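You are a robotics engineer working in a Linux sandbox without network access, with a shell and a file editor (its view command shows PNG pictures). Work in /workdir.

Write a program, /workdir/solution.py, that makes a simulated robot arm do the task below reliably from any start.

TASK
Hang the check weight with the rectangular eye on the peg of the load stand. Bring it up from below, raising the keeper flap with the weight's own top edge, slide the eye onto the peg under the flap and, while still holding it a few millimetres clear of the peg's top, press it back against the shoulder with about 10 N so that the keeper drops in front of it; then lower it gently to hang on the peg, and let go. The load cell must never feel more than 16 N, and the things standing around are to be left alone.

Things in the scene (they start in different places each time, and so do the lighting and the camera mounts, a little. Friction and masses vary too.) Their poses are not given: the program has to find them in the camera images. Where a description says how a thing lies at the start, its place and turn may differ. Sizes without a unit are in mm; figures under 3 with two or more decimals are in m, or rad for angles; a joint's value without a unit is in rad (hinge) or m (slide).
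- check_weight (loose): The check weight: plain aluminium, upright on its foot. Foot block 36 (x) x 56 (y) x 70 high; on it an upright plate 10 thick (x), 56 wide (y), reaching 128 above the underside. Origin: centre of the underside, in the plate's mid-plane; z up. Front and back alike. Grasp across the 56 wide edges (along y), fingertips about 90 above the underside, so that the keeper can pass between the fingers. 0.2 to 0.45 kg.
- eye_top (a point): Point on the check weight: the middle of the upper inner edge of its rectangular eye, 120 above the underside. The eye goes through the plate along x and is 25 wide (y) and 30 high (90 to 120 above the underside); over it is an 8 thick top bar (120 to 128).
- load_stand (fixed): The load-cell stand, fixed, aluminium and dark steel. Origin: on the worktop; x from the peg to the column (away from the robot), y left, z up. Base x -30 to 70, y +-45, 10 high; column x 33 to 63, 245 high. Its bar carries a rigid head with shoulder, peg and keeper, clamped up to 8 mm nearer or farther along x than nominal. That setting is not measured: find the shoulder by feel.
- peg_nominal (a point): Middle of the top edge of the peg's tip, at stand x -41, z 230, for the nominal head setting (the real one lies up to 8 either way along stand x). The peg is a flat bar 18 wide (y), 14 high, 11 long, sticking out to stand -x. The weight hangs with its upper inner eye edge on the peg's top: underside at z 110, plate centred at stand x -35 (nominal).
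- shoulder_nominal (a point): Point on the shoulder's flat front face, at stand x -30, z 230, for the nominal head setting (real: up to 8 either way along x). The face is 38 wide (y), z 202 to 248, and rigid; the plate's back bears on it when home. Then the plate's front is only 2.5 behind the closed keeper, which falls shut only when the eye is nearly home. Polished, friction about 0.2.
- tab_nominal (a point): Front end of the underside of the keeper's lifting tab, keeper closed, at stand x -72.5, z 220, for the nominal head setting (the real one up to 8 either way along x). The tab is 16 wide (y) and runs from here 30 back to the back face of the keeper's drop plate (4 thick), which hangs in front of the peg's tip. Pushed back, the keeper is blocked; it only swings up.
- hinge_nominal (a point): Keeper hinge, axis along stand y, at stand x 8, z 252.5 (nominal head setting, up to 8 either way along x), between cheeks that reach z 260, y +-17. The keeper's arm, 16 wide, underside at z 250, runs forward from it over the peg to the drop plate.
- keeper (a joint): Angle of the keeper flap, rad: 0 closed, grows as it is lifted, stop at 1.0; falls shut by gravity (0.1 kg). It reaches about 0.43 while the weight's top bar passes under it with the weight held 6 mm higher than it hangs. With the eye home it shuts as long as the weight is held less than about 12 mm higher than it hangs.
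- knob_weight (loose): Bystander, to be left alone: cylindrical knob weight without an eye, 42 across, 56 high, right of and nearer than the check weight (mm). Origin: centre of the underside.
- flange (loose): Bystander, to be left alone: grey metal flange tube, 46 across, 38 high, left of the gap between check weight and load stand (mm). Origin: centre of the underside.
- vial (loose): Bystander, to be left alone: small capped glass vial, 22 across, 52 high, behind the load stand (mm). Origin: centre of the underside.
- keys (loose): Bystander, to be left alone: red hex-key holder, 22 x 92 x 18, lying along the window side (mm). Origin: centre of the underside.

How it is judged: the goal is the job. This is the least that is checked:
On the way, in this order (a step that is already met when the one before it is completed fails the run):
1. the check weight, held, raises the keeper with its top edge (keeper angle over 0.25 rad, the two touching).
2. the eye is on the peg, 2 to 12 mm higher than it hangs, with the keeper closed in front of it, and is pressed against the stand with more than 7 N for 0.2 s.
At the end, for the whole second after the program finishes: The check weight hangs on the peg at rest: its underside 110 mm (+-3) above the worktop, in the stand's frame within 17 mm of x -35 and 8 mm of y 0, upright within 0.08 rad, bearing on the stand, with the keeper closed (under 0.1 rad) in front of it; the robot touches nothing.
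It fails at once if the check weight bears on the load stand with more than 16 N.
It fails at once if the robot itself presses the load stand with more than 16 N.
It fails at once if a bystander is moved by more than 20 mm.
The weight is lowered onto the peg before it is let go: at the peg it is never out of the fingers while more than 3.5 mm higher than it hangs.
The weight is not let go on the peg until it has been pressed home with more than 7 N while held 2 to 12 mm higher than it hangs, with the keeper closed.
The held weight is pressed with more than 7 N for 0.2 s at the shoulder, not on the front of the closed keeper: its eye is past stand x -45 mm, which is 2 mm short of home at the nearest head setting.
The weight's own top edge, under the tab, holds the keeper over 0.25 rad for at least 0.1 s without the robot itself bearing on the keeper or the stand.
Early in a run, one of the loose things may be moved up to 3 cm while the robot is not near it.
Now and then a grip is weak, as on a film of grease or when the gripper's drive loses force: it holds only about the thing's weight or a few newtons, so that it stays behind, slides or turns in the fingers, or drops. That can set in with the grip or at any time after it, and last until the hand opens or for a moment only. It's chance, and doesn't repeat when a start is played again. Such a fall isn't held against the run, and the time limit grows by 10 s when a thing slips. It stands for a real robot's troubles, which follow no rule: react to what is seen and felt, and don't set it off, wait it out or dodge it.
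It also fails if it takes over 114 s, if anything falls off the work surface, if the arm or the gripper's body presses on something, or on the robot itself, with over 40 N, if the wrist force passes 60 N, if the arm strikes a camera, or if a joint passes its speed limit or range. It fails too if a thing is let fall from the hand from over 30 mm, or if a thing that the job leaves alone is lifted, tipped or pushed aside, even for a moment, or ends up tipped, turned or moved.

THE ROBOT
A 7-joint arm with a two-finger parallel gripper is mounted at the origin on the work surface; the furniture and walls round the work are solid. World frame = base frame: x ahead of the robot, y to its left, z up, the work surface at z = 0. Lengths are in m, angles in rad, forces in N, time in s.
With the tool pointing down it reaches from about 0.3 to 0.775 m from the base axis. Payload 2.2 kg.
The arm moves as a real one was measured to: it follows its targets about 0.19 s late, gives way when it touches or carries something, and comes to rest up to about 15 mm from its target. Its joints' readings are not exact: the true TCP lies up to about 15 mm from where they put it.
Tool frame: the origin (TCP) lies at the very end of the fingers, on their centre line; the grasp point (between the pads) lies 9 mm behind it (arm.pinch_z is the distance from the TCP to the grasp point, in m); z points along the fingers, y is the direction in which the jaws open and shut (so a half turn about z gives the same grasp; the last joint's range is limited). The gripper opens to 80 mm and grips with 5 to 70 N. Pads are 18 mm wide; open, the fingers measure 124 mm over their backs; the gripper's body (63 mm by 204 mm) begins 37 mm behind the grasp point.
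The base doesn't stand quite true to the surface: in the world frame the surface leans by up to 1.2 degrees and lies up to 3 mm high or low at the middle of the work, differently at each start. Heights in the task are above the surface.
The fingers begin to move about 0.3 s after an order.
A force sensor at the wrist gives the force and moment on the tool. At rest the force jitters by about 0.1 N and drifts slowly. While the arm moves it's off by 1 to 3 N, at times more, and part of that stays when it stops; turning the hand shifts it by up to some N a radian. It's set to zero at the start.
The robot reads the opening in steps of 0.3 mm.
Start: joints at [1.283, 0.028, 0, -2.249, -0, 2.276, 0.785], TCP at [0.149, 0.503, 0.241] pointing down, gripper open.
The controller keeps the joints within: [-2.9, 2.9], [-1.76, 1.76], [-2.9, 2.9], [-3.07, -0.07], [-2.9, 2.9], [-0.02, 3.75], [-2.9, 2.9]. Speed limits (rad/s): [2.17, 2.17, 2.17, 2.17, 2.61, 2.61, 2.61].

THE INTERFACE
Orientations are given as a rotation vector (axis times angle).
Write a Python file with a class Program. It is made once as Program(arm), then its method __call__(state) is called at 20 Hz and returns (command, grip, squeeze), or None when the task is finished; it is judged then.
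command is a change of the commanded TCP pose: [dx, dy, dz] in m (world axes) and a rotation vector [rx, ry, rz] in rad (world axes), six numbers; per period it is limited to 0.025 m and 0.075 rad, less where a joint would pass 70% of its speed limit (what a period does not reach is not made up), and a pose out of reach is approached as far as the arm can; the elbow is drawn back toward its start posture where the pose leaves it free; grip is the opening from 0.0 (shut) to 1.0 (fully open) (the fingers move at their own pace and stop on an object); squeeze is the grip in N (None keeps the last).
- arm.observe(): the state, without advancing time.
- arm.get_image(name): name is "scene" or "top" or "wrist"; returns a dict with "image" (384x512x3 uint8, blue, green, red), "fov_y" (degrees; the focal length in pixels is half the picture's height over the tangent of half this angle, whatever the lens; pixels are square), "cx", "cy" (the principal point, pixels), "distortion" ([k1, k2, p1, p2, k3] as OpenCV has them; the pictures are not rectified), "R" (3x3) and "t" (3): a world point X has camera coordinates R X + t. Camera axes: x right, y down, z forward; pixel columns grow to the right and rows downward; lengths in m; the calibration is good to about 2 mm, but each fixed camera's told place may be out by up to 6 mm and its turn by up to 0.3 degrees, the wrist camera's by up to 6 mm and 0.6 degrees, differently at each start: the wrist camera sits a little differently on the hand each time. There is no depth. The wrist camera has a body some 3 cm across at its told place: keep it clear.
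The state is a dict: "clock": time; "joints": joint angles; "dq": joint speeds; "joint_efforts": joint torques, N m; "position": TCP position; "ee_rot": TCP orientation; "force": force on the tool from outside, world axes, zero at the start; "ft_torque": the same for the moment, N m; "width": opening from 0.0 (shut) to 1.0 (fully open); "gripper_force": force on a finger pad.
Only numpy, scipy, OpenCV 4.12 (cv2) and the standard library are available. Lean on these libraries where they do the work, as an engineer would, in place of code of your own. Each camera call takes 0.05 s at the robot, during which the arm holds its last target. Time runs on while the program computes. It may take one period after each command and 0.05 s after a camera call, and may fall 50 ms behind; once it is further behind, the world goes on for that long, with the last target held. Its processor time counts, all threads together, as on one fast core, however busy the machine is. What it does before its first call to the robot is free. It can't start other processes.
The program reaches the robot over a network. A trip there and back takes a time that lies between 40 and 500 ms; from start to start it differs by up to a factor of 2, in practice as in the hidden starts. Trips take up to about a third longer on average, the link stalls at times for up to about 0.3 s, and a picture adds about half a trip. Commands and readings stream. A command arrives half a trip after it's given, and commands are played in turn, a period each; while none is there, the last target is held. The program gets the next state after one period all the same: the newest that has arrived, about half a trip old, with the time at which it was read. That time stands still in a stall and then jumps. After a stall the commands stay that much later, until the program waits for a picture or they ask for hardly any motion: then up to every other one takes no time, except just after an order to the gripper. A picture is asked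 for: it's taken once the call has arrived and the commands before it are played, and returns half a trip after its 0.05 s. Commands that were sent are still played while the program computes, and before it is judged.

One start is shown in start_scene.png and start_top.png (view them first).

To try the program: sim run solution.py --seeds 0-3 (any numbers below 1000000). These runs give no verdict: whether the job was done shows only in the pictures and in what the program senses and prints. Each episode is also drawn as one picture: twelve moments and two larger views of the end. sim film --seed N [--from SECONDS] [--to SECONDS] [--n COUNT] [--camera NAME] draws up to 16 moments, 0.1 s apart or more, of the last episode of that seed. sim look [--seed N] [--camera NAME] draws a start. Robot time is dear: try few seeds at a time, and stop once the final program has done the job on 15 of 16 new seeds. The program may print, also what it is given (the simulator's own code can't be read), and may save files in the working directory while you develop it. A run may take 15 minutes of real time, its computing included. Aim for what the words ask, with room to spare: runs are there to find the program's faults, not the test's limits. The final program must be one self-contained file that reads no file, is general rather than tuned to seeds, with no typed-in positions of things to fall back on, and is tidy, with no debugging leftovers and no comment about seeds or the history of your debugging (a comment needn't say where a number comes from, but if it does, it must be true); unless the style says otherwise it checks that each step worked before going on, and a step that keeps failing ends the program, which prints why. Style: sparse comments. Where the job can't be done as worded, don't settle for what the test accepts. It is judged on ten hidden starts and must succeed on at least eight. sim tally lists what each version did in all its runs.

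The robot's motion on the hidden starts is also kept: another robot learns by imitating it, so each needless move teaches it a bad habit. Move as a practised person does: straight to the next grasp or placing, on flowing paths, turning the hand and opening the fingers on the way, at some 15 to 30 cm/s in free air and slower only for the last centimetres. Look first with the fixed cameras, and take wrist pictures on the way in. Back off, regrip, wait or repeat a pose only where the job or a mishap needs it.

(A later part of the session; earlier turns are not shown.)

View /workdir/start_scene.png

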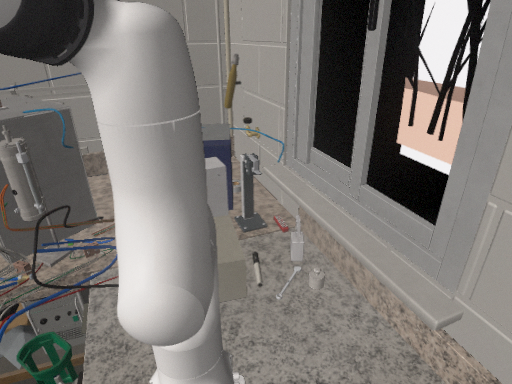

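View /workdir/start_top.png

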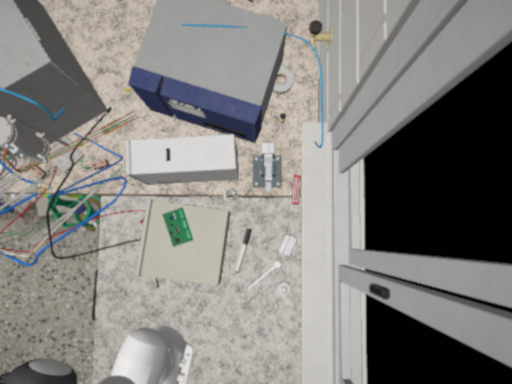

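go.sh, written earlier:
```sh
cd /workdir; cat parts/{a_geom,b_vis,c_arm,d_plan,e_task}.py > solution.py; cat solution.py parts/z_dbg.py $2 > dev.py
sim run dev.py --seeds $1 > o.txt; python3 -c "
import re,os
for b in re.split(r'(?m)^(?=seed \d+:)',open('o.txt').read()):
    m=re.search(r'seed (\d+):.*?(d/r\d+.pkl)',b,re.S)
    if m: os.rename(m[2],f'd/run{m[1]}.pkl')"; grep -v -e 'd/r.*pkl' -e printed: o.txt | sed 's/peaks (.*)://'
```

```bash
cd /workdir && cat parts/c_arm.py parts/d_plan.py; cat kin.py; cat go.sh
```

```bash
cd /workdir && cat parts/e_task.py
```

```bash
cd /workdir && cat parts/a_geom.py parts/b_vis.py; cat parts/z_dbg.py
```

```text
# ---------------------------------------------------------------- arm

LINKS = [(0, 0.333, 0), (0, 0, -1), (0, 0.316, 1), (0.0825, 0, 1), (-0.0825, 0.384, -1), (0, 0, 1), (0.088, 0, 1)]
FLANGE, TOOL = 0.107, 0.2192
JOINT_STEP = 0.58 * DT * np.array([2.17] * 4 + [2.61] * 3)
ELBOW_PULL = np.array([0] + [0.032] * 6)
JOINT_STIFFNESS = np.diag([40, 30, 50, 25, 35, 25, 10.0])
FLANGE_STIFFNESS = np.diag([400, 400, 400, 15, 15, 15.0])
FRICTION = np.array([1.05, 0.78, 0.33, 0.85, 0.82, 0.72, 0.31])
EXCESS_DAMPING = np.array([0, 3, 0, 2.5, -0.5, -0.5, 0])
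REVERSAL = np.array([0.025] + [0.002] * 6)  # joint travel over which the friction changes sides
TURN_RATE = 0.85
LAG = (0.35, 0.65)  # from giving a command to reading its effect
DOWN = Rotation.from_rotvec([np.pi, 0, 0])


def jacobians(q):
    """Jacobians of the TCP and of the flange."""
    T, axes, origins = np.eye(4), [], []
    for (a, d, s), angle in zip(LINKS, q):
        c, cos, sin = 1 - abs(s), np.cos(angle), np.sin(angle)
        T = T @ [[cos, -sin, 0, a], [sin * c, cos * c, -s, -s * d], [sin * s, cos * s, c, c * d], [0, 0, 0, 1]]
        axes.append(T[:3, 2])
        origins.append(T[:3, 3])
    return [np.c_[np.cross(axes, origins[-1] + length * axes[-1] - origins), axes].T for length in (TOOL, FLANGE)]


def curve(poses, count):
    """Rows of position, yaw, pitch and roll along a spline that rounds the corners at the inner poses."""
    rows = [np.r_[T[:3, 3], (Rotation.from_matrix(T[:3, :3]) * DOWN).as_euler("ZYX")] for T in poses]
    degree = min(2, len(rows) - 1)
    knots = np.r_[[0] * degree, np.linspace(0, 1, len(rows) - degree + 1), [1] * degree]
    return BSpline(knots, rows, degree)(np.linspace(0, 1, count))


def row_pose(row):
    return pose(row[:3], (Rotation.from_euler("ZYX", row[3:]) * DOWN).as_rotvec())


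def trajectory(poses, speed, landing):
    """One pose per period, from rest to rest, no faster than `landing` over the last 15 mm."""
    rows = curve(poses, 200)
    steps = np.diff(rows, axis=0)
    ds = np.linalg.norm(steps * np.repeat([1, speed / TURN_RATE], 3), axis=1) + 1e-9
    s = np.r_[0, np.cumsum(ds)]
    left = s[-1] - s
    v = np.sqrt(np.min([s, 0.6 * left, landing ** 2 + 0.6 * np.maximum(left - 15 * MM, 0)], axis=0)).clip(0, speed)
    t = np.r_[0, np.cumsum(2 * ds / (v[1:] + v[:-1]))]
    for now in np.arange(DT, t[-1] + DT, DT):
        yield row_pose([np.interp(now, t, column) for column in rows.T])


class Servo:
    """Makes the soft, sticky arm follow a pose by leaning its target against friction and known loads."""

    def __init__(self, state):
        self.posture = state["joints"]
        self.wanted = self.goal = self.target = pose(state["position"], state["ee_rot"])
        self.history = deque([(state["clock"], self.wanted)], maxlen=24)
        self.sense = np.zeros(7)
        self.trim = np.zeros(6)
        self.error = np.zeros(6)
        self.push = np.zeros(3)  # force that the tool is to exert
        self.free = np.eye(6)  # directions in which position errors are trimmed away

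    def follow_error(self, state):
        """How far the arm is off the path, allowing for an uncertain lag."""
        actual = pose(state["position"], state["ee_rot"])
        times = [t for t, _ in self.history]
        last, first = np.maximum(np.searchsorted(times, state["clock"] - np.array(LAG)) - 1, 0)
        errors = np.array([difference(self.history[i][1], actual) for i in range(first, last + 1)])
        sweep = np.linalg.norm((errors[-1] - errors[0]) * [1, 1, 1, 0.2, 0.2, 0.2])
        return min(errors, key=lambda e: np.linalg.norm(e * [1, 1, 1, 0.1, 0.1, 0.1])), sweep

    def command(self, state):
        self.error, sweep = self.follow_error(state)
        fresh = state["clock"] > self.history[-1][0]
        self.history.append((state["clock"], self.wanted))
        limit = np.array([0.02] * 3 + [0.15] * 3)
        gain = 1.1 * fresh / (1 + (sweep / 0.015) ** 2)
        self.trim = np.clip(self.trim + gain * DT * self.free @ self.error, -limit, limit)
        goal = displaced(self.wanted, self.trim)

        behind = difference(self.target, pose(state["position"], state["ee_rot"]))
        joints = state["joints"] + np.linalg.pinv(jacobians(state["joints"])[0]) @ behind
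        J, flange = jacobians(joints)
        inverse = np.linalg.pinv(J)
        drift = (np.eye(7) - inverse @ J) @ (ELBOW_PULL * (self.posture - joints))
        turn = inverse @ difference(goal, self.goal) + drift
        self.goal = goal
        self.sense = np.clip(self.sense + np.clip(turn / REVERSAL, -0.4, 0.4), -1, 1)
        torque = FRICTION * self.sense + EXCESS_DAMPING * np.clip(turn / DT, -0.5, 0.5) + J[:3].T @ self.push
        lean = J @ np.linalg.solve(JOINT_STIFFNESS + flange.T @ FLANGE_STIFFNESS @ flange, torque)

        step = difference(displaced(goal, lean), self.target)
        step /= max(1, np.max(abs(inverse @ step) / np.maximum(JOINT_STEP - abs(drift), 0.02)),
                    np.linalg.norm(step[:3]) / 0.024, np.linalg.norm(step[3:]) / 0.07)
        self.target = displaced(self.target, step)
        return step


# ---------------------------------------------------------------- planning

# The cell's fixed furniture as (pose, box, wanted margin), heights in mm above the worktop.
SILL_BOX = ((-100, -600, 0), (700, SILL_Y, 157))
WHITE_BOX = pose((0.517, -0.225, 0), (0, 0, 0.06))
FURNITURE = [
    (pose(), SILL_BOX, (8, 8, 3)),
    (pose(), ((-500, -700, 0), (1000, -497, 1000)), (15, 15, 15)),  # window
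    (pose((0.412, -0.198, 0), (0, 0, -0.116)), ((-208, 0, 0), (0, 230, 133)), (10, 10, 4)),  # beige box
    (WHITE_BOX, ((0, 0, 0), (95, 290, 241)), (10, 10, 4)),
    (pose((0.589, -0.274, 0), (0, 0, -0.32)), ((0, 0, 0), (300, 330, 277)), (6, 6, 4)),  # blue box
]
STAND_HULL = [((-46, -8, -10), (0, 8, -7)), ((-20, -8, -10), (0, 8, 25)), ((-4, -19, -28), (93, 19, 30))]
FOOTPRINT = ((-18, -28, -140), (18, 28, 0))

# Tool frame: palm, back of the hand, wrist, camera.
HAND_BOXES = np.array([((-19, -103, -72), (19, 103, -46)), ((-23, -103, -112), (23, 103, -72)),
                       ((-45, -45, -310), (45, 45, -112)), ((53, -14, -109), (85, 18, -77))])
EASY_HEADING, HEADING_RANGE = -0.35, 2.1
SOME_ROOM = 0.2
OPENING, PINCH_OPENING = 66, 22

# Poses of the weight in the stand frame.
HANGING = shift(-5, 0, 8)
HOME = raised(HANGING, 6.5)
AT_PEG = HOME @ shift(x=-15)
KEEPER_UP = HOME @ shift(x=-20)
UNDER_TAB = shift(-30, 0, -14)
BEFORE_TAB = shift(-47, 0, -17)


def box_points(boxes, count):
    return np.concatenate([list(product(*np.linspace(a, b, count).T)) for a, b in boxes]) * MM


def box_distance(points, box, margin):
    """Smallest signed distance from the points to the box, in units of the margin."""
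    box = np.array(box, float)
    outside = abs(points / MM - box.mean(axis=0)) - abs(box[1] - box[0]) / 2
    return (outside / margin).max(axis=-1).min()


HAND_POINTS = box_points(HAND_BOXES, 5)
STAND_POINTS = box_points(STAND_HULL, 3)


def grasp_at(lean):
    """The deepest grasp, in the weight frame, at which the palm still clears the raised keeper."""
    sin, cos = np.sin(lean), np.cos(lean)
    keeper = max(z * cos - x * sin for x, z in ((5.4, 33.5), (-31, 16)))
    depth = 46 - 3 - keeper
    return row_pose([9 * sin * MM, 0, -(depth - 9 * sin ** 2) / cos * MM, 0, -lean, 0])


def camera_lead(grasp):
    """How far the wrist camera is ahead of the held weight, in mm."""
    return apply(grasp, HAND_BOXES[3].mean(axis=0) * MM)[0] / MM


def hover(grasp_pose):
    return raised(grasp_pose, 58)


class Planner:
    """Chooses grasps and paths. Room is in units of the wanted margin: 0 is touching, 1 is enough."""

    def __init__(self, cell, stand, bystanders):
        self.surveyed = self.cell, self.stand, self.bystanders = cell, stand, bystanders

    def correct(self, T):
        """Take the survey from the top camera's frame into the arm's own."""
        cell, stand, bystanders = self.surveyed
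        self.cell, self.stand, self.bystanders = T @ cell, T @ stand, apply(T, bystanders)

    def low_lane(self):
        """The stand frame, moved to the right if the left finger would not otherwise pass the white box."""
        gap = (self.cell @ WHITE_BOX - self.stand @ BEFORE_TAB @ shift(y=54))[1, 3] / MM
        return self.stand @ shift(y=np.clip(gap - 8, -14, 0))

    def room(self, hands, opening=None, stand_too=True):
        outline = HAND_POINTS
        if opening:
            outline = np.r_[outline, np.array([(x, side * (opening / 2 + y), z) for x, side, (y, z) in
                                               product((-10, 10), (-1, 1), ((14, 0), (19, -26), (26, -36)))]) * MM]
        points = np.concatenate([apply(T, outline) for T in hands])
        room = [box_distance(apply(np.linalg.inv(self.cell @ T), points), *box) for T, *box in FURNITURE]
        if stand_too:
            points = np.concatenate([apply(between(T, self.stand), STAND_POINTS) for T in hands])
            room += [box_distance(points, box, 8) for box in HAND_BOXES]
        return min(*room, 1)

    def room_to_grasp(self, hand, opening):
        if abs(heading(hand) - EASY_HEADING) > HEADING_RANGE:
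            return -np.inf
        return self.room([hand, raised(hand, 30), hover(hand)], opening)

    def path_to(self, start, end, opening):
        """Via poses for the empty hand, over the top of the stand if it can't turn or pass below."""
        enough = min(self.room([start, end], opening) - 0.4, SOME_ROOM)
        options = []
        for height in (0, 0.25, 0.31):
            level = max(height, start[2, 3], end[2, 3])
            path = [raised(T, (level - T[2, 3]) / MM) for T in (start, end)] + [end]
            room = self.room([row_pose(row) for row in curve([start] + path, 14)[2:-1]], opening)
            options.append((min(room, enough) - height / 10, path))
            if room > enough:
                break
        return max(options, key=itemgetter(0))[1]

    def carry_path(self, weight, grasp):
        """Hand poses: up clear of the bystanders, then across to where the wrist camera is over the tab's tip."""
        end = self.low_lane() @ shift(-36 - camera_lead(grasp), 0, -20) @ grasp
        start = weight @ grasp
        halfway = row_pose(curve([raised(start, 78), end], 3)[1])
        options = []
        for wide in (0, 25, 50, 75):
            path = [start, raised(start, 45), raised(start, 78), shift(x=-wide) @ halfway, end]
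            room = self.room([row_pose(row) for row in curve(path, 13)[4:-2]])
            options.append((room - wide / 500, path))
            if room == 1:
                break
        return max(options, key=itemgetter(0))[1]

    def hanging_grasp(self, weight, hand_heading=EASY_HEADING):
        """Returns the room, the weight's pose seen from the chosen side, and the grasp."""
        options = [(2 * abs(heading(side) - hand_heading) + abs(lean - 20) / 8, side, np.radians(lean))
                   for side, lean in product((weight, turned(weight, np.pi)), (20, 26, 14, 32, 9, 4))]
        best = np.inf, -np.inf, weight, grasp_at(0)
        for cost, side, lean in sorted(options, key=itemgetter(0)):
            if cost >= best[0]:
                break
            grasp = grasp_at(lean)
            room = self.room_to_grasp(side @ grasp, OPENING)
            later = self.room([self.stand @ T @ grasp for T in (BEFORE_TAB, HANGING)], stand_too=False)
            cost += 8 * (1 - room) + 10 * (room < SOME_ROOM) + 2 * (1 - later)
            best = min(best, (cost, room, side, grasp), key=itemgetter(0))
        return best[1:]

    def shifting_grasp(self, weight, hand_heading=EASY_HEADING):
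        """A grasp only good for moving the weight a little. Returns the room, the grasp and the opening."""
        options = [(row_pose([0, y * MM, -0.010, side * np.pi / 2, -lean, 0]), PINCH_OPENING, abs(y) / 15)
                   for y, side, lean in product((0, -10, 10, -19, 19), (-1, 1), (0, -0.15, 0.15, 0.35, 0.55))]
        options += [(row_pose([0, 0, -0.013, side, -lean, roll]), OPENING + 4, 3)
                    for side, lean, roll in product((0, np.pi), (0.3, 0.5, 0.7, 0.85), (-0.2, 0, 0.2))]
        scored = []
        for grasp, opening, cost in options:
            room = self.room_to_grasp(weight @ grasp, opening)
            cost += abs(heading(weight @ grasp) - hand_heading) - 6 * room - 10 * min(room, 0.4)
            scored.append((cost, room, grasp, opening))
        return min(scored, key=itemgetter(0))[1:]

    def roomier_place(self, weight, grasp, opening):
        """The nearest free place at which a hanging grasp fits with room to spare."""
        moves = product((0, -15, -30, 15), (0, 15, 30, 45, 55, -15, -30), (0, -0.4, 0.4, -0.8))
        best = SOME_ROOM, None
        for x, y, yaw in sorted(moves, key=lambda m: np.hypot(*m[:2]) + 40 * abs(m[2]))[1:]:
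            way = [shift(x * k, y * k) @ turned(weight, yaw * k) for k in (0.5, 1)]
            free = all(box_distance(apply(np.linalg.inv(T), self.bystanders), FOOTPRINT, 12) > 1 for T in way)
            across = apply(between(self.cell, way[1]), box_points([FOOTPRINT], 2))[:, 1] / MM
            if free and SILL_Y + 10 < across.min() and across.max() < -240 \
                    and self.room_to_grasp(way[1] @ grasp, opening) > 0.5:
                room, side, next_grasp = self.hanging_grasp(way[1])
                room = min(room, self.room_to_grasp(shift(y=-8) @ side @ next_grasp, OPENING))
                best = max(best, (room, way[1]), key=itemgetter(0))
                if best[0] > 0.8:
                    break
        return best[1]


import numpy as np
from scipy.spatial.transform import Rotation as Ro
DH=[(0,.333,0),(0,0,-1),(0,.316,1),(.0825,0,1),(-.0825,.384,-1),(0,0,1),(.088,0,1)]
def fk(q,L=.2192,frames=False):
    T=np.eye(4);F=[]
    for (a,d,s),t in zip(DH,q):
        ca=1-abs(s);c,n=np.cos(t),np.sin(t)
        T=T@np.array([[c,-n,0,a],[n*ca,c*ca,-s,-s*d],[n*s,c*s,ca,ca*d],[0,0,0,1]]);F.append(T)
    F=np.array(F)
    if frames: return F
    p=T[:3,3]+L*T[:3,2];h=.5**.5;R=T[:3,:3]@np.array([[h,h,0],[-h,h,0],[0,0,1]])
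    z=F[:,:3,2];return p,R,np.r_[np.cross(z,p-F[:,:3,3]).T,z.T]
cd /workdir; cat parts/{a_geom,b_vis,c_arm,d_plan,e_task}.py > solution.py; cat solution.py parts/z_dbg.py $2 > dev.py
sim run dev.py --seeds $1 > o.txt; python3 -c "
import re,os
for b in re.split(r'(?m)^(?=seed \d+:)',open('o.txt').read()):
    m=re.search(r'seed (\d+):.*?(d/r\d+.pkl)',b,re.S)
    if m: os.rename(m[2],f'd/run{m[1]}.pkl')"; grep -v -e 'd/r.*pkl' -e printed: o.txt | sed 's/peaks (.*)://'
```

```text
# ---------------------------------------------------------------- task

PLATE_WIDTH, PLATE_THICKNESS = 56, 10
SQUEEZE, FULL_SQUEEZE = 45, 70
PRESS = 10.0
TYPICAL_LOAD = 3.2
SHUT = 0.07
ATTEMPTS = 4


def require(condition, reason):
    if not condition:
        raise Failure(reason)


def variations(T, heights, yaws=(0,)):
    return [T @ pose((0, 0, z * MM), (0, 0, yaw)) for z, yaw in product(heights, yaws)]


class Program:
    def __init__(self, arm):
        self.arm = arm
        self.state = arm.observe()
        self.servo = Servo(self.state)
        self.forces = deque(maxlen=4)
        self.grip, self.squeeze = 1.0, SQUEEZE
        self.told_mount = self.mount = None  # wrist camera in the tool frame
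        self.top_picture = self.planner = None
        self.weight = None  # where it was last at rest
        self.grasp = None  # tool in the weight frame
        self.load = TYPICAL_LOAD
        self.carrying_force = None
        self.grasp_width = PLATE_WIDTH
        self.holding = self.on_peg = self.blocked = False
        self.steps = self.run()

    def __call__(self, state):
        self.state = state
        self.forces.append(state["force"])
        try:
            next(self.steps)
        except StopIteration:
            return None
        except Failure as failure:
            print(f"Stopped: {failure}.")
            return None
        return self.servo.command(self.state), self.grip, self.squeeze

    def run(self):
        self.survey()
        near = hover(self.weight @ self.grasp)
        high = shift(-20, 20, 100) @ near
        halfway = curve([self.hand, high], 3)[1]
        yield from self.move(row_pose([0.43, halfway[1], 0.33, *halfway[3:]]), high, near, speed=0.3, landing=0.1)
        for attempt in range(1, ATTEMPTS + 1):
            try:
                if self.on_peg:
                    yield from self.regrip_on_peg()
                else:
                    yield from self.pick_up()
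                    yield from self.carry()
                    yield from self.raise_keeper()
                yield from self.press_home()
                break
            except Failure as failure:
                print(f"Attempt {attempt}: {failure}.")
                yield from self.recover()
        else:
            raise Failure(f"the weight was not pressed home in {ATTEMPTS} attempts")
        yield from self.hang()
        yield from self.withdraw()
        require(self.on_peg, "the weight is not seen hanging behind the closed keeper")
        print("The weight hangs on the peg behind the closed keeper.")

    # ---- sensing

    @property
    def hand(self):
        return pose(self.state["position"], self.state["ee_rot"])

    @property
    def stand(self):
        return self.planner.stand

    @property
    def force(self):
        return np.mean(self.forces, axis=0)

    @property
    def opening(self):
        return 80 * self.state["width"]

    @property
    def held_at(self):
        """Position of the held weight in the stand frame, in mm."""
        return between(self.stand, self.hand @ np.linalg.inv(self.grasp))[:3, 3] / MM

    def survey(self):
        self.top_picture = picture = Picture(self.arm.get_image("top"))
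        stand, match = stand_from_above(picture)
        require(match > 0.5, "the top camera does not see the stand")
        weight, match, bystanders = loose_things_from_above(picture, stand)
        require(match > 0.5, "the top camera does not see the weight")
        sill, match = SILL.find(picture, [pose()], 14, 2, (0.1, 5, 0.1, 0.01, 0.01, 0.01))
        require(match > 0.5, "the top camera does not see the window sill")
        self.planner = Planner(shift(y=sill[1, 3] / MM), stand, bystanders)
        room, self.weight, self.grasp = self.planner.hanging_grasp(weight)
        if room < -0.5:
            _, self.grasp, _ = self.planner.shifting_grasp(self.weight)

        picture = Picture(self.arm.get_image("wrist"))
        tool, match = FINGERTIPS.find(picture, variations(self.hand, (-5, 0, 5)), 10, 1, (5, 5, 5, 0.3, 0.3, 0.3))
        require(match > 0.7, "the wrist camera does not see the fingertips")
        self.told_mount, self.mount = between(self.hand, picture.camera), between(tool, picture.camera)

    def look(self):
        """A wrist picture, the hand's pose at that moment, and the solids that may block the view."""
        picture = Picture(self.arm.get_image("wrist"))
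        self.state = self.arm.observe()
        self.forces.extend([self.state["force"]] * 3)
        hand = picture.camera @ np.linalg.inv(self.told_mount)
        picture.camera = hand @ self.mount
        return picture, hand, [(hand, finger_boxes(self.opening)), (self.planner.cell, [SILL_BOX])]

    def measure_grasp(self, picture, hand, solids, ignore=1.5):
        """Update the grasp from the picture. Returns how far the weight has slid, in mm."""
        expected = hand @ np.linalg.inv(self.grasp)
        guesses = [expected @ shift(x, 0, z) for x, z in product(range(-8, 5, 2), range(-8, 3, 2))]
        held, match = WEIGHT.find(picture, guesses, 0, 1.5, (4, 1, 4, 0.7, 2, 1), solids)
        require(match > 0.45, "the weight is not seen in the fingers")
        slid = np.hypot(*between(expected, held)[[0, 2], 3]) / MM
        if slid > ignore:
            self.grasp = between(held, hand)
        return slid

    def measure_keeper(self, picture):
        """Returns the keeper's angle and the stand's solids, and corrects the stand's place sideways."""
        guesses = [self.stand @ HINGE @ pose(rotvec=(0, angle, 0)) for angle in np.arange(0, 0.6, 0.1)]
        keeper, match = KEEPER.find(picture, guesses, 4, 1, (1.5, 3, 1, 0.3, 4, 0.5))
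        require(match > 0.45, "the keeper is not seen")
        local = between(self.stand, keeper)
        self.planner.stand = self.stand @ shift(y=(local @ shift(x=-43))[1, 3] / MM)
        return np.arcsin(local[0, 2]), [(self.stand, HEAD_BOXES), (keeper, KEEPER_BOXES)]

    # ---- moving

    def tick(self):
        yield
        if self.holding and self.opening < self.grasp_width - 5:
            self.holding = False
            raise Failure("the weight slipped out of the fingers")

    def wait(self, seconds):
        for _ in range(round(seconds / DT)):
            yield from self.tick()

    def move(self, *poses, speed=0.2, landing=0.06):
        for self.servo.wanted in trajectory([self.servo.wanted, *poses], speed, landing):
            yield from self.tick()

    def settle(self, tolerance, timeout=2.5):
        """Wait until the hand is slow and within the tolerance (mm, tool axes) of where it should be."""
        for _ in range(round(timeout / DT)):
            errors = [between(self.servo.wanted, T)[:3, 3] for T in (self.hand, self.servo.history[-7][1])]
            speed = np.linalg.norm(jacobians(self.state["joints"])[0][:3] @ self.state["dq"])
            if np.all(np.abs(errors) / MM < tolerance) and speed < 6 * MM * np.min(tolerance):
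                return
            yield from self.tick()

    def guarded(self, limit, *steps):
        """Run the steps, but stop where the hand is if the force changes by more than the limit."""
        before = self.force
        for _ in chain(*steps):
            yield
            if np.linalg.norm(np.mean(list(self.forces)[-2:], axis=0) - before) > limit:
                self.servo.wanted = self.hand
                raise Failure("something is in the way")

    def ramp_push(self, push, seconds):
        for self.servo.push in np.linspace(self.servo.push, push, round(seconds / DT) + 1)[1:]:
            yield from self.tick()

    def close_on(self, width):
        self.grasp_width = width
        self.grip = max(width - 11, 0) / 80  # should the weight escape, the fingers stop short of the stand's head
        self.squeeze = SQUEEZE
        for _ in range(40):
            yield
            if self.state["gripper_force"] > 1 and self.opening < width + 3:
                break
        require(abs(self.opening - width) < 4, "the fingers did not close on the weight")
        self.holding = True
        self.servo.push = np.array([0, 0, self.load])

    def let_go(self):
        self.holding = False
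        self.grip = max(self.grip, (self.grasp_width + 10) / 80)
        self.servo.free = np.zeros((6, 6))
        for _ in range(60):
            yield
            if self.opening > self.grasp_width + 3:
                self.servo.push, self.servo.free = np.zeros(3), np.eye(6)
                return
        raise Failure("the fingers do not open")

    # ---- steps

    def find_weight(self):
        """Find the standing weight with the wrist camera, and line the survey up with what it sees."""
        yield from self.wait(0.2)
        picture, _, screens = self.look()
        for guesses, reach, step in ((variations(self.weight, (-10, 0, 10), (-0.12, 0, 0.12)), 45, 2.5),
                                     (variations(self.weight, [0], np.arange(-1.5, 1.6, 0.15)), 111, 3)):
            weight, match = WEIGHT.find(picture, guesses, reach, step, (10, 10, 10, 1, 1, 5), screens)
            if match > 0.6:
                break
        require(match > 0.6, "the weight is not seen standing; it may have fallen over")
        self.weight = weight
        worktop = turned(weight, -heading(weight)) @ shift(z=-128)
        offset, match = worktop_offset(self.top_picture, picture, worktop)
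        if match < 0.25 or abs(offset).max() > 23 * MM:
            offset = 0
        self.planner.correct(worktop @ shift(*(offset - worktop[:2, 3]) / MM))

    def pick_up(self):
        yield from self.find_weight()
        room, weight, grasp = self.planner.hanging_grasp(self.weight, heading(self.hand))
        if room < SOME_ROOM or self.blocked:
            yield from self.shift_weight()
            _, weight, grasp = self.planner.hanging_grasp(self.weight)
        self.weight, self.grasp = weight, grasp
        yield from self.take_hold(OPENING, PLATE_WIDTH)

    def shift_weight(self):
        """Move the weight out from the sill or the stand, where the hanging grasp does not fit."""
        room, self.grasp, opening = self.planner.shifting_grasp(self.weight, heading(self.hand))
        place = self.planner.roomier_place(self.weight, self.grasp, opening)
        require(room > -0.5 and place is not None, "the hand has no room at the weight")
        change = between(self.weight, place)
        yield from self.take_hold(opening, PLATE_THICKNESS if opening == PINCH_OPENING else PLATE_WIDTH)
        place = self.weight @ change
        path = [raised(T, 12) @ self.grasp for T in (self.weight, place)]
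        yield from self.guarded(12, self.move(*path, raised(place, 6) @ self.grasp, speed=0.08))
        self.weight = place
        yield from self.set_down(place)
        yield from self.move(raised(place, 40) @ self.grasp)

    def take_hold(self, opening, width):
        self.grip = opening / 80
        self.blocked = True
        path = self.planner.path_to(self.servo.wanted, raised(self.weight, 23) @ self.grasp, opening)
        yield from self.guarded(8, self.move(*path), self.settle(3, 1))
        picture, _, screens = self.look()
        weight, match = WEIGHT.find(picture, [self.weight], 9, 1, (5, 5, 5, 1, 1, 3), screens)
        require(match > 0.5, "the weight is not seen below the fingers")
        self.weight = weight
        self.carrying_force = self.force - [0, 0, self.load]
        descent = self.move(raised(weight, 14) @ self.grasp, weight @ self.grasp, speed=0.06, landing=0.025)
        yield from self.guarded(7, descent, self.settle((1.8, 2, 1)))
        require(abs(self.hand - self.servo.wanted)[2, 3] < 3 * MM, "the hand does not get down to the weight")
        self.blocked = False
        yield from self.close_on(width)

    def weigh(self, steps):
        """Run the steps while the load that the arm leans against follows the felt one."""
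        empty = self.carrying_force[2] + self.load
        for _ in steps:
            if (self.hand - self.weight)[2, 3] > 30 * MM:
                self.load += 0.1 * (np.clip(empty - self.force[2], 2.0, 4.4) - self.load)
                self.servo.push = np.array([0, 0, self.load])
            yield

    def carry(self):
        path = self.planner.carry_path(self.weight, self.grasp)
        yield from self.weigh(self.guarded(12, self.move(*path[1:]), self.settle(4, 1)))
        picture, hand, screens = self.look()
        held = [(hand @ np.linalg.inv(self.grasp), WEIGHT_BOXES)]
        guesses = variations(self.stand, (-3, 1, 5), (-0.03, 0.03))
        stand, match = STAND_NEAR.find(picture, guesses, 21, 1.5, (10, 10, 4, 0.5, 0.5, 3), screens + held)
        require(match > 0.5, "the wrist camera does not see the stand")
        self.planner.cell = shift(y=(stand - self.stand)[1, 3] / MM) @ self.planner.cell
        self.planner.stand = stand
        slid = self.measure_grasp(picture, hand, screens + [(stand, STAND_BOXES)], ignore=0)
        require(slid < 4, "the weight slid in the fingers on the way")
        self.carrying_force = self.force

    def way_in(self):
        lane = self.planner.low_lane()
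        return [T @ self.grasp for T in (lane @ BEFORE_TAB, lane @ UNDER_TAB, self.stand @ KEEPER_UP)]

    def raise_keeper(self):
        yield from self.guarded(4.5, self.move(*self.way_in(), speed=0.06, landing=0.03), self.settle(3, 1))
        picture, hand, screens = self.look()
        angle, solids = self.measure_keeper(picture)
        require(angle > 0.25, "the keeper did not rise")
        require(self.measure_grasp(picture, hand, screens + solids) < 2.5, "the weight slid under the keeper")
        lined_up = self.stand @ AT_PEG @ self.grasp
        yield from self.guarded(4.5, self.move(lined_up, speed=0.02), self.settle((2.5, 1.2, 1.8)))

    def press_home(self):
        for _ in range(3):
            yield from self.guarded(8, self.move(self.stand @ HOME @ self.grasp, speed=0.015))
            yield from self.press()
            picture, hand, screens = self.look()
            angle, solids = self.measure_keeper(picture)
            self.measure_grasp(picture, hand, screens + solids)
            x, _, z = self.held_at - HANGING[:3, 3] / MM
            require(angle < SHUT and x > -4, "the keeper did not fall shut")
            yield from self.ramp_push([0, 0, self.load], 0.5)
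            if 3 < z < 11:
                return
            yield from self.lift_off_peg()
        raise Failure("the weight does not stay just clear of the peg while it is pressed")

    def press(self):
        """Lean forward until the shoulder has pushed back steadily with the wanted force."""
        ahead = self.stand[:3, 0]
        self.servo.free[:3, :3] = np.eye(3) - np.outer(ahead, ahead)
        since = self.state["clock"]
        for _ in range(160):
            felt = (self.carrying_force - self.force) @ ahead
            beyond = self.held_at[0] - HOME[0, 3] / MM
            require(felt < 4 or beyond > -6, "the eye missed the peg")
            require(beyond < 9, "the weight slides in the fingers when it is pressed")
            if beyond > 3:
                self.squeeze = FULL_SQUEEZE
            if felt > 5:
                self.servo.free *= 0.8
            if felt < PRESS - 1.5:
                since = self.state["clock"]
            elif self.state["clock"] > since + 0.3:
                return
            self.servo.push = self.servo.push + ahead * np.clip(0.8 * (PRESS - felt), -6, 4.5) * DT
            yield from self.tick()
        raise Failure("the shoulder was not felt")

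    def set_down(self, place):
        """Lower the weight until its support carries it, and let go."""
        self.servo.free = np.eye(6)
        self.servo.free[:3, :3] = np.outer(place[:3, 1], place[:3, 1])
        yield from self.move(place @ self.grasp, speed=0.05, landing=0.015)
        for _ in range(100):
            height = (self.hand @ np.linalg.inv(self.grasp) - place)[2, 3] / MM
            borne = (self.force - self.carrying_force)[2]
            if (borne > 0.75 * self.load and height < 2.5) or borne > self.load + 3:
                yield from self.let_go()
                return
            self.servo.push = self.servo.push - [0, 0, 3 * DT]
            yield from self.tick()
        raise Failure("nothing takes the weight's load")

    def hang(self):
        x, y, _ = self.held_at
        try:
            yield from self.set_down(self.stand @ shift(x - 0.5, y, HANGING[2, 3] / MM))
        except Failure as failure:
            require(not self.holding, str(failure))
            print(f"While lowering: {failure}.")
            yield from self.let_go()

    def withdraw(self):
        """Leave the stand with open fingers and see whether the weight hangs there."""
        away = shift(-10 - max(35, camera_lead(self.grasp)), 0, 35)
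        yield from self.move(self.stand @ away @ self.grasp, landing=0.1)
        yield from self.wait(0.15)
        picture, _, screens = self.look()
        angle, solids = self.measure_keeper(picture)
        guesses = variations(self.stand @ HANGING, (-2, 0), (-0.05, 0, 0.05))
        weight, match = WEIGHT.find(picture, guesses, 5, 1, (3, 3, 1, 1, 1, 3), screens + solids)
        self.on_peg = angle < SHUT and match > 0.5
        if self.on_peg:
            self.weight = weight

    def regrip_on_peg(self):
        self.grasp = grasp_at(np.arcsin(self.grasp[0, 2]))
        yield from self.guarded(6, self.move(self.weight @ self.grasp, landing=0.02), self.settle((1.5, 1, 1.2)))
        self.carrying_force = self.force - [0, 0, self.load]
        yield from self.close_on(PLATE_WIDTH)
        yield from self.lift_off_peg()

    def lift_off_peg(self):
        clear = self.stand @ HOME @ shift(x=-1.8) @ self.grasp
        yield from self.guarded(9, self.move(clear, speed=0.015), self.settle(1.8))

    def recover(self):
        """Put the weight down if it is still held, and go where the wrist camera can find it again."""
        self.servo.free = np.eye(6)
        self.servo.wanted = self.hand
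        self.servo.push = np.array([0, 0, self.load if self.holding else 0])
        if self.holding:
            self.squeeze = FULL_SQUEEZE
            try:
                yield from self.put_back()
                return
            except Failure as failure:
                print(f"While putting it down: {failure}.")
                require(not self.holding, "the weight could not be put down")
                self.servo.push = np.zeros(3)
        yield from self.let_go()
        if self.held_at[0] > -55:
            yield from self.withdraw()
            if self.on_peg:
                return
        lookout = hover(self.weight @ self.grasp)
        if self.hand[2, 3] > lookout[2, 3] - 10 * MM:  # it may have fallen anywhere on the way
            self.weight = self.stand @ shift(-125, 0, -102)
            lookout = self.weight @ shift(-30, 0, 135) @ grasp_at(0.35)
        yield from self.move(*self.planner.path_to(self.servo.wanted, lookout, self.opening))
        yield from self.settle(5, 1)

    def put_back(self):
        if self.held_at[0] > -11:
            yield from self.wait(0.5)
            yield from self.hang()
            yield from self.withdraw()
            return
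        path = self.planner.carry_path(self.weight, self.grasp)[:0:-1]
        if self.held_at[0] > -55:
            passed = [T for T, x in zip(self.way_in(), (-45, -40, -22)) if self.held_at[0] > x]
            yield from self.move(*passed[::-1], path[0], speed=0.06)
        else:
            path = path[np.argmin([np.linalg.norm((T - self.hand)[:3, 3]) for T in path]):]
        yield from self.move(*path, raised(self.weight, 12) @ self.grasp)
        yield from self.set_down(self.weight)
        yield from self.move(hover(self.weight @ self.grasp))
```

```text
"""Hang the check weight on the load stand's peg, behind the keeper.

The plate is gripped near its top with the hand leaning back: with a deeper grip the palm
would be in the way of the rising keeper.
"""
from collections import deque
from itertools import chain, product
from operator import itemgetter

import cv2
import numpy as np
from scipy.interpolate import BSpline
from scipy.ndimage import map_coordinates
from scipy.optimize import least_squares
from scipy.spatial.transform import Rotation

cv2.setNumThreads(1)
MM = 1e-3
DT = 0.05


class Failure(Exception):
    """A step did not work."""


# ---------------------------------------------------------------- geometry

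def pose(xyz=(0, 0, 0), rotvec=(0, 0, 0)):
    T = np.eye(4)
    T[:3, :3] = cv2.Rodrigues(np.array(rotvec, float))[0]
    T[:3, 3] = xyz
    return T


def shift(x=0.0, y=0.0, z=0.0):
    """Translation given in mm."""
    return pose(np.array([x, y, z]) * MM)


def apply(T, points):
    return points @ T[:3, :3].T + T[:3, 3]


def between(A, B):
    return np.linalg.solve(A, B)


def difference(A, B):
    """World-axis shift and rotation vector that take pose B to pose A."""
    return np.r_[A[:3, 3] - B[:3, 3], Rotation.from_matrix(A[:3, :3] @ B[:3, :3].T).as_rotvec()]


def displaced(T, change):
    out = pose(rotvec=change[3:]) @ T
    out[:3, 3] = T[:3, 3] + change[:3]
    return out


def raised(T, mm):
    return shift(z=mm) @ T


def turned(T, yaw):
    return T @ pose(rotvec=(0, 0, yaw))


def heading(T):
    return np.arctan2(T[1, 0], T[0, 0])


# ---------------------------------------------------------------- vision

class Picture:
    def __init__(self, shot):
        self.colour = shot["image"].astype(np.float32)
        self.grey = np.log(self.colour.mean(axis=2) + 20)
        self.smooth = cv2.GaussianBlur(np.exp(self.grey), (0, 0), 0.7)
        self.focal = len(self.grey) / 2 / np.tan(np.radians(shot["fov_y"]) / 2)
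        self.centre = np.array([shot["cx"], shot["cy"]])
        self.distortion = shot["distortion"]
        view = pose(shot["t"])
        view[:3, :3] = shot["R"]
        self.camera = np.linalg.inv(view)

    def project(self, points):
        local = (points - self.camera[:3, 3]) @ self.camera[:3, :3]
        xy = local[..., :2] / np.maximum(local[..., 2:], 0.01)
        r2 = np.minimum((xy ** 2).sum(axis=-1, keepdims=True), 2)
        k1, k2, _, _, k3 = self.distortion
        return self.centre + self.focal * xy * (1 + r2 * (k1 + r2 * (k2 + r2 * k3)))

    def sample(self, image, uv, order=1):
        return map_coordinates(image, [uv[..., 1], uv[..., 0]], order=order, mode="nearest")

    def nearest_edges(self, uv, normal, reach):
        """Where the picture brightens most along each normal, and whether it clearly does."""
        offsets = np.arange(-reach - 0.5, reach + 0.6, 0.5)
        profile = self.sample(self.smooth, uv[:, None] + offsets[:, None] * normal[:, None])
        slope = (profile[:, 2:] - profile[:, :-2]) / profile.mean(axis=1, keepdims=True)
        offsets = offsets[1:-1]
        peak = offsets[(slope * (1 - 0.4 * (offsets / reach) ** 2)).argmax(axis=1)]
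        slope = slope * (abs(offsets - peak[:, None]) < 1.6)
        mass = np.maximum(slope - 0.5 * slope.max(axis=1, keepdims=True), 1e-9)
        return uv + normal * (mass @ offsets / mass.sum(axis=1))[:, None], slope.max(axis=1) > 0.025

    def contains(self, uv, margin):
        return np.all((uv > margin) & (uv < np.array(self.grey.shape[::-1]) - margin), axis=-1)


def hidden(points, eye, solids):
    """Which points are hidden from the eye by solids, given as (pose, boxes in mm)."""
    out = np.zeros(len(points), bool)
    for T, boxes in solids:
        inverse = np.linalg.inv(T)
        start = apply(inverse, points)
        ray = apply(inverse, eye) - start + 1e-12
        cores = np.sort(boxes, axis=1) + [[0.8], [-0.8]]
        t = (cores[:, :, None] * MM - start) / ray
        enter, leave = t.min(axis=1).max(axis=2), t.max(axis=1).min(axis=2)
        out |= (leave > np.maximum(enter, 0)).any(axis=0)
    return out


class Edges:
    """Edges given as (start, end, direction to the brighter side) in mm, and the boxes that may hide them."""

    def __init__(self, segments, boxes=(), spacing=3):
        rows = []
        for a, b, bright in np.array(segments, float):
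            length = np.linalg.norm(b - a)
            for s in np.linspace(1.5, length - 1.5, max(8, int(length / spacing))):
                rows.append([a + (b - a) * s / length, (b - a) / length, bright])
        self.points, self.along, self.bright = np.array(rows).transpose(1, 0, 2) * MM
        self.boxes = boxes

    def visible(self, picture, T, solids=()):
        """Visible model points, their pixels and their image normals toward the brighter side."""
        world = apply(T, self.points)
        uv = picture.project(world)
        normal = (picture.project(apply(T, self.points + self.along)) - uv)[:, ::-1] * [1, -1]
        normal /= np.linalg.norm(normal, axis=1, keepdims=True) + 1e-9
        bright = picture.project(apply(T, self.points + self.bright)) - uv
        normal *= np.sign((normal * bright).sum(axis=1, keepdims=True))
        own = [(T, self.boxes)] if self.boxes else []
        keep = picture.contains(uv, 8) & ~hidden(world, picture.camera[:3, 3], own + list(solids))
        return self.points[keep], uv[keep], normal[keep]

    def search(self, picture, guesses, reach, step, solids=(), count=4):
        """Slide each guess in its own xy plane and return the poses that best lie on image edges."""
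        distance = np.linalg.norm(guesses[0][:3, 3] - picture.camera[:3, 3])
        sigma = max(1.0, 0.6 * step * MM * picture.focal / distance)
        gy, gx = np.gradient(cv2.GaussianBlur(picture.grey, (0, 0), sigma) * sigma)
        grid = np.array([(x, y, 0) for x, y in product(np.arange(-reach, reach + 0.1, step), repeat=2)])
        found = []
        for T in guesses:
            points, _, normal = self.visible(picture, T, solids)
            if len(points) < 10:
                continue
            few = slice(None, None, len(points) // 40 + 1)
            uv = picture.project(apply(T, points[few]) + (grid * MM @ T[:3, :3].T)[:, None])
            slope = picture.sample(gx, uv, 0) * normal[few, 0] + picture.sample(gy, uv, 0) * normal[few, 1]
            score = np.tanh(slope / 0.08).mean(axis=1)
            found.append((score.max(), T @ shift(*grid[score.argmax()])))
        return [T for _, T in sorted(found, key=lambda f: -f[0])[:count]]

    def fit(self, picture, T, spread, solids=()):
        """Pull the model onto nearby image edges. Returns its pose and the counts of agreeing and visible points.

        spread is how far the pose is expected to be off along (mm) and about (degrees) its own axes.
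        """
        scale = np.r_[np.array(spread[:3]) * MM, np.radians(spread[3:])]
        x = np.zeros(6)

        def placed(x):
            return T @ pose(*(x * scale).reshape(2, 3))

        def misfit(x, points, target, normal, width):
            gap = ((picture.project(apply(placed(x), points)) - target) * normal).sum(axis=1)
            return np.r_[np.sign(gap) * width * np.sqrt(np.log1p((gap / width) ** 2)), 0.6 * x]

        for reach, width in ((7, 5), (5, 2), (2.5, 0.7)):
            points, uv, normal = self.visible(picture, placed(x), solids)
            target, seen = picture.nearest_edges(uv, normal, reach)
            if seen.sum() < 20:
                return T, 0, 1
            result = least_squares(misfit, x, args=(points[seen], target[seen], normal[seen], width), max_nfev=5)
            x = result.x
        return placed(x), np.sum(abs(result.fun[:-6]) < 0.8), len(points)

    def find(self, picture, guesses, reach, step, spread, solids=()):
        """The best pose within reach (mm) of the guesses, and the share of its points that lie on edges."""
        fits = [self.fit(picture, T, spread, solids) for T in self.search(picture, guesses, reach, step, solids)]
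        T, agreeing, visible = max(fits, key=lambda f: f[1] - 0.5 * f[2], default=(guesses[0], 0, 1))
        return T, agreeing / visible


def outline(x0, x1, y, z, inside=1):
    """Edges of a level rectangle, brighter inside (1) or outside (-1): left, right, near, far."""
    return [((x0, y, z), (x1, y, z), (0, -inside, 0)), ((x0, -y, z), (x1, -y, z), (0, inside, 0)),
            ((x0, -y, z), (x0, y, z), (inside, 0, 0)), ((x1, -y, z), (x1, y, z), (-inside, 0, 0))]


def mirrored(segments):
    return list(segments) + list(np.array(segments) * [1, -1, 1])


# Weight frame: origin in the middle of the plate's top face. Rounded edges make the bright faces a little small.
WEIGHT_BOXES = ([((-18, -28, -128), (18, 28, -58)), ((-5, -28, -60), (5, 28, -38)), ((-5, -28, -8), (5, 28, 0))]
                + mirrored([((-5, 12.5, -58), (5, 28, 0))]))
LOWER_FACES = outline(-17.2, -5, 27, -58) + outline(5, 17.4, 27, -58) + outline(-4.7, 4.7, 12.6, -38)
WEIGHT = Edges(outline(-4.7, 4.8, 27.85, 0) + LOWER_FACES, WEIGHT_BOXES)

# Stand frame: origin where the peg's top meets the shoulder. Keeper frame: origin on the hinge.
HINGE = shift(38, 0, 22.5)
HEAD_BOXES = [((0, -19, -28), (22, 19, 18)), ((63, -15, -230), (93, 15, 15))] + mirrored([((5, 12, 10), (46, 18, 30))])
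KEEPER_BOXES = [((-81, -9, -33), (-50, 9, -29)), ((-55, -8.5, -33), (-50, 8.5, 2)), ((-55, -8.5, -3), (0, 8.5, 2))]
STAND_BOXES = HEAD_BOXES + list(KEEPER_BOXES + HINGE[:3, 3] / MM)
STAND_FAR = Edges(outline(0, 100, 45, -220, -1) + outline(-15, 25, 9, 25)[:2], STAND_BOXES)
STAND_NEAR = Edges(outline(-42.3, -16.5, 7.8, -7) + outline(-16.2, 20, 7.85, 24.3)[:3]
                   + outline(10, 50, 45, -221, -1)[:2] + mirrored([((1, 19, -26), (1, 19, 15), (0, 1, 0))]),
                   STAND_BOXES, spacing=1.5)
KEEPER = Edges(outline(-49.9, -20, 7.85, 1.8)[:3] + outline(-54, -51.1, 7.85, 1.8)[3:], spacing=1.5)

# Cell frame: the world frame, corrected so that the worktop and the furniture lie where they should.
BENCH_X, BENCH_Y = (0.15, 0.72), (-0.44, -0.19)
SILL_Y = -410
SILL = Edges([((200, SILL_Y, 145), (450, SILL_Y, 145), (0, -1, 0))])

# Tool frame, jaws fully open.
FINGERTIPS = Edges(mirrored([((8.1, 49.05, -5.6), (8.1, 49.05, -19.9), (0, 1, 0)),
                             ((8.1, 48.5, -20.0), (8.1, 40, -20.0), (0, 0, -1)),
                             ((8.2, 47.7, -20.5), (-8.6, 47.7, -20.6), (0, 1, 0))]), spacing=1)


def finger_boxes(opening):
    y = opening / 2 + 1
    return mirrored([((-9, y, -21), (9, y + 15, -2)), ((-12, y + 7, -46), (12, y + 25, -20))])


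def match_from_above(picture, image, height, x_range, patches, yaws):
    """Best pose and score of a pattern of (x0, x1, half width, value) patches on a level plane of the bench."""
    cell = 2 * MM
    xs, ys = np.arange(*x_range, cell), np.arange(*BENCH_Y, cell)
    plane = np.stack(np.broadcast_arrays(xs[:, None], ys, height), axis=-1)
    plan = picture.sample(image, picture.project(plane))
    half = int(np.hypot(patches[0][1], patches[0][2]) * MM / cell)
    u, v = np.mgrid[-half:half + 1, -half:half + 1] * cell / MM
    plan = cv2.copyMakeBorder(plan - plan.mean(), *[half] * 4, cv2.BORDER_REPLICATE)
    found = []
    for yaw in yaws:
        x, y = u * np.cos(yaw) + v * np.sin(yaw), v * np.cos(yaw) - u * np.sin(yaw)
        pattern = np.full(u.shape, np.nan, np.float32)
        for x0, x1, width, value in patches:
            pattern[(x > x0) & (x < x1) & (abs(y) < width)] = value
        mask = np.isfinite(pattern).astype(np.float32)
        scores = cv2.matchTemplate(plan, np.nan_to_num(pattern), cv2.TM_CCOEFF_NORMED, mask=mask)
        _, score, _, (j, i) = cv2.minMaxLoc(np.nan_to_num(scores, posinf=0))
        found.append((pose((xs[i], ys[j], 0), (0, 0, yaw)), score))
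    return max(found, key=lambda f: f[1])


def stand_from_above(picture):
    patches = [(-62, 58, 55, 1), (-50, 50, 45, 0), (-62, 58, 13, 1)]
    yaws = np.radians(range(-20, 21, 5))
    base, _ = match_from_above(picture, picture.grey, 0.01, (0.3, BENCH_X[1]), patches, yaws)
    nearby = [turned(base, yaw) @ shift(-50, 0, 230) for yaw in (-0.1, 0, 0.1)]
    anywhere = [pose((BENCH_X[1] - 0.18, np.mean(BENCH_Y), 0.23), (0, 0, yaw)) for yaw in yaws]
    for guesses, reach, step in ((nearby, 24, 2), (anywhere, 130, 2.5)):
        stand, match = STAND_FAR.find(picture, guesses, reach, step, (5, 5, 1, 1, 1, 4))
        if match > 0.75:
            break
    # The drop plate's front shows as a dark line, which tells the head's setting roughly.
    heads = [pose(stand[:3, 3], (0, 0, heading(stand))) @ shift(x=x) for x in range(-9, 10)]
    line = np.array([(-16.5, y, 9) for y in (-3, 0, 3)]) * MM
    return min(heads, key=lambda T: picture.sample(picture.grey, picture.project(apply(T, line))).sum()), match


def loose_things_from_above(picture, stand):
    """The weight's pose and match, and points on the bystanders near it (knob weight and key holder)."""
    blue, green, red = np.log(picture.colour + 1).transpose(2, 0, 1)
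    metal = blue - red + 0.15 * picture.grey  # a little bluer and brighter than the worktop
    foot, match = match_from_above(picture, metal, 0.085, (BENCH_X[0], stand[0, 3]),
                                   [(-29, 29, 39, 0), (-18, 18, 28, 1)], np.radians(range(0, 180, 9)))
    knob, _ = match_from_above(picture, metal, 0.04, foot[0, 3] - np.array([0.125, 0.04]),
                               [(-29, 29, 29, 0), (-20, 20, 12, 1), (-12, 12, 20, 1)], [0])
    rim = [(turned(knob, angle) @ shift(x=21))[:3, 3] for angle in np.linspace(0, 2 * np.pi, 16)]
    bench = np.array(list(product(np.arange(*BENCH_X, 0.005), np.arange(*BENCH_Y, 0.005), [0.018])))
    keys = bench[picture.sample(red - green, picture.project(bench)) > 0.24]
    return raised(foot, 128), match, np.r_[rim, keys]


def worktop_offset(top, wrist, worktop):
    """How far the worktop's speckle lies in the wrist picture from where the top picture has it, and the match."""
    cell, reach = 2 * MM, 13
    grid = np.dstack([*np.mgrid[-60:61, -40:71] * cell, np.zeros((121, 111))])
    speckles = []
    for picture, points in ((top, grid + [*worktop[:2, 3], 0]), (wrist, apply(worktop, grid))):
        uv = picture.project(points)
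        plan = picture.sample(picture.grey, uv)
        detail = cv2.GaussianBlur(plan, (0, 0), 1.2) - cv2.GaussianBlur(plan, (0, 0), 3)
        usable = picture.contains(uv, 0) & (points[..., 1] > (SILL_Y + 5) * MM)
        speckles.append(usable * detail / np.sqrt(cv2.GaussianBlur(detail ** 2, (0, 0), 4) + 1e-4))
    scores = cv2.matchTemplate(speckles[1], speckles[0][reach:-reach, reach:-reach], cv2.TM_CCOEFF_NORMED)
    _, match, _, (j, i) = cv2.minMaxLoc(scores)
    return (np.array([i, j]) - reach) * cell, match




import pickle
np.set_printoptions(precision=1,suppress=True,linewidth=150)
def sh(T): D=difference(T,np.eye(4));return np.r_[D[:3]*1e3,np.degrees(D[3:])]
FITS=[];PICS=[]
_find=Edges.find
def find(s,p,g,r,st,sp,so=()):
    T,q=_find(s,p,g,r,st,sp,so);n=[k for k,v in globals().items() if v is s][0];FITS.append((len(PICS)-1,n,p.camera.copy(),[x.copy() for x in g],r,st,sp,so,T.copy(),q))
    if q<.65: print('  fit',len(PICS)-1,n,sh(T),round(q,2))
    return T,q
Edges.find=find
class Spy:
    def __init__(s,a): s.a=a
    def observe(s): return s.a.observe()
    def get_image(s,n):
        i=s.a.get_image(n);PICS.append((n,i,s.a.observe()));return i
_P=Program
class Program(_P):
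    def __init__(s,arm): s.log=[];FITS.clear();PICS.clear();super().__init__(Spy(arm))
    def shift_weight(s): print('SHIFT');yield from super().shift_weight()
    def carry(s):
        g=s.grasp;yield from super().carry();print('lean',round(np.degrees(np.arcsin(g[0,2]))),'dgrasp',(s.grasp-g)[:3,3]*1e3,'load',round(s.load,1))
    def measure_keeper(s,p):
        r=super().measure_keeper(p);print('keeper %.2f'%r[0],s.held_at,s.force-s.carrying_force);return r
    def let_go(s):
        for _ in super().let_go():
            if s.state['gripper_force']>5: s.last=(s.held_at,s.force-s.carrying_force)
            yield
        print('released',*getattr(s,'last',()))
    def __call__(s,st):
        r=None
        try: r=super().__call__(st)
        finally:
            v=s.servo;s.log.append((s.state,v.wanted,v.target,v.error,v.trim,v.sense,v.push.copy(),s.stand,s.grasp))
            if r is None:
                import time;f='d/r%d.pkl'%time.time_ns();pickle.dump((s.log,PICS,FITS,s.mount),open(f,'wb'));print(f)
        return r
```

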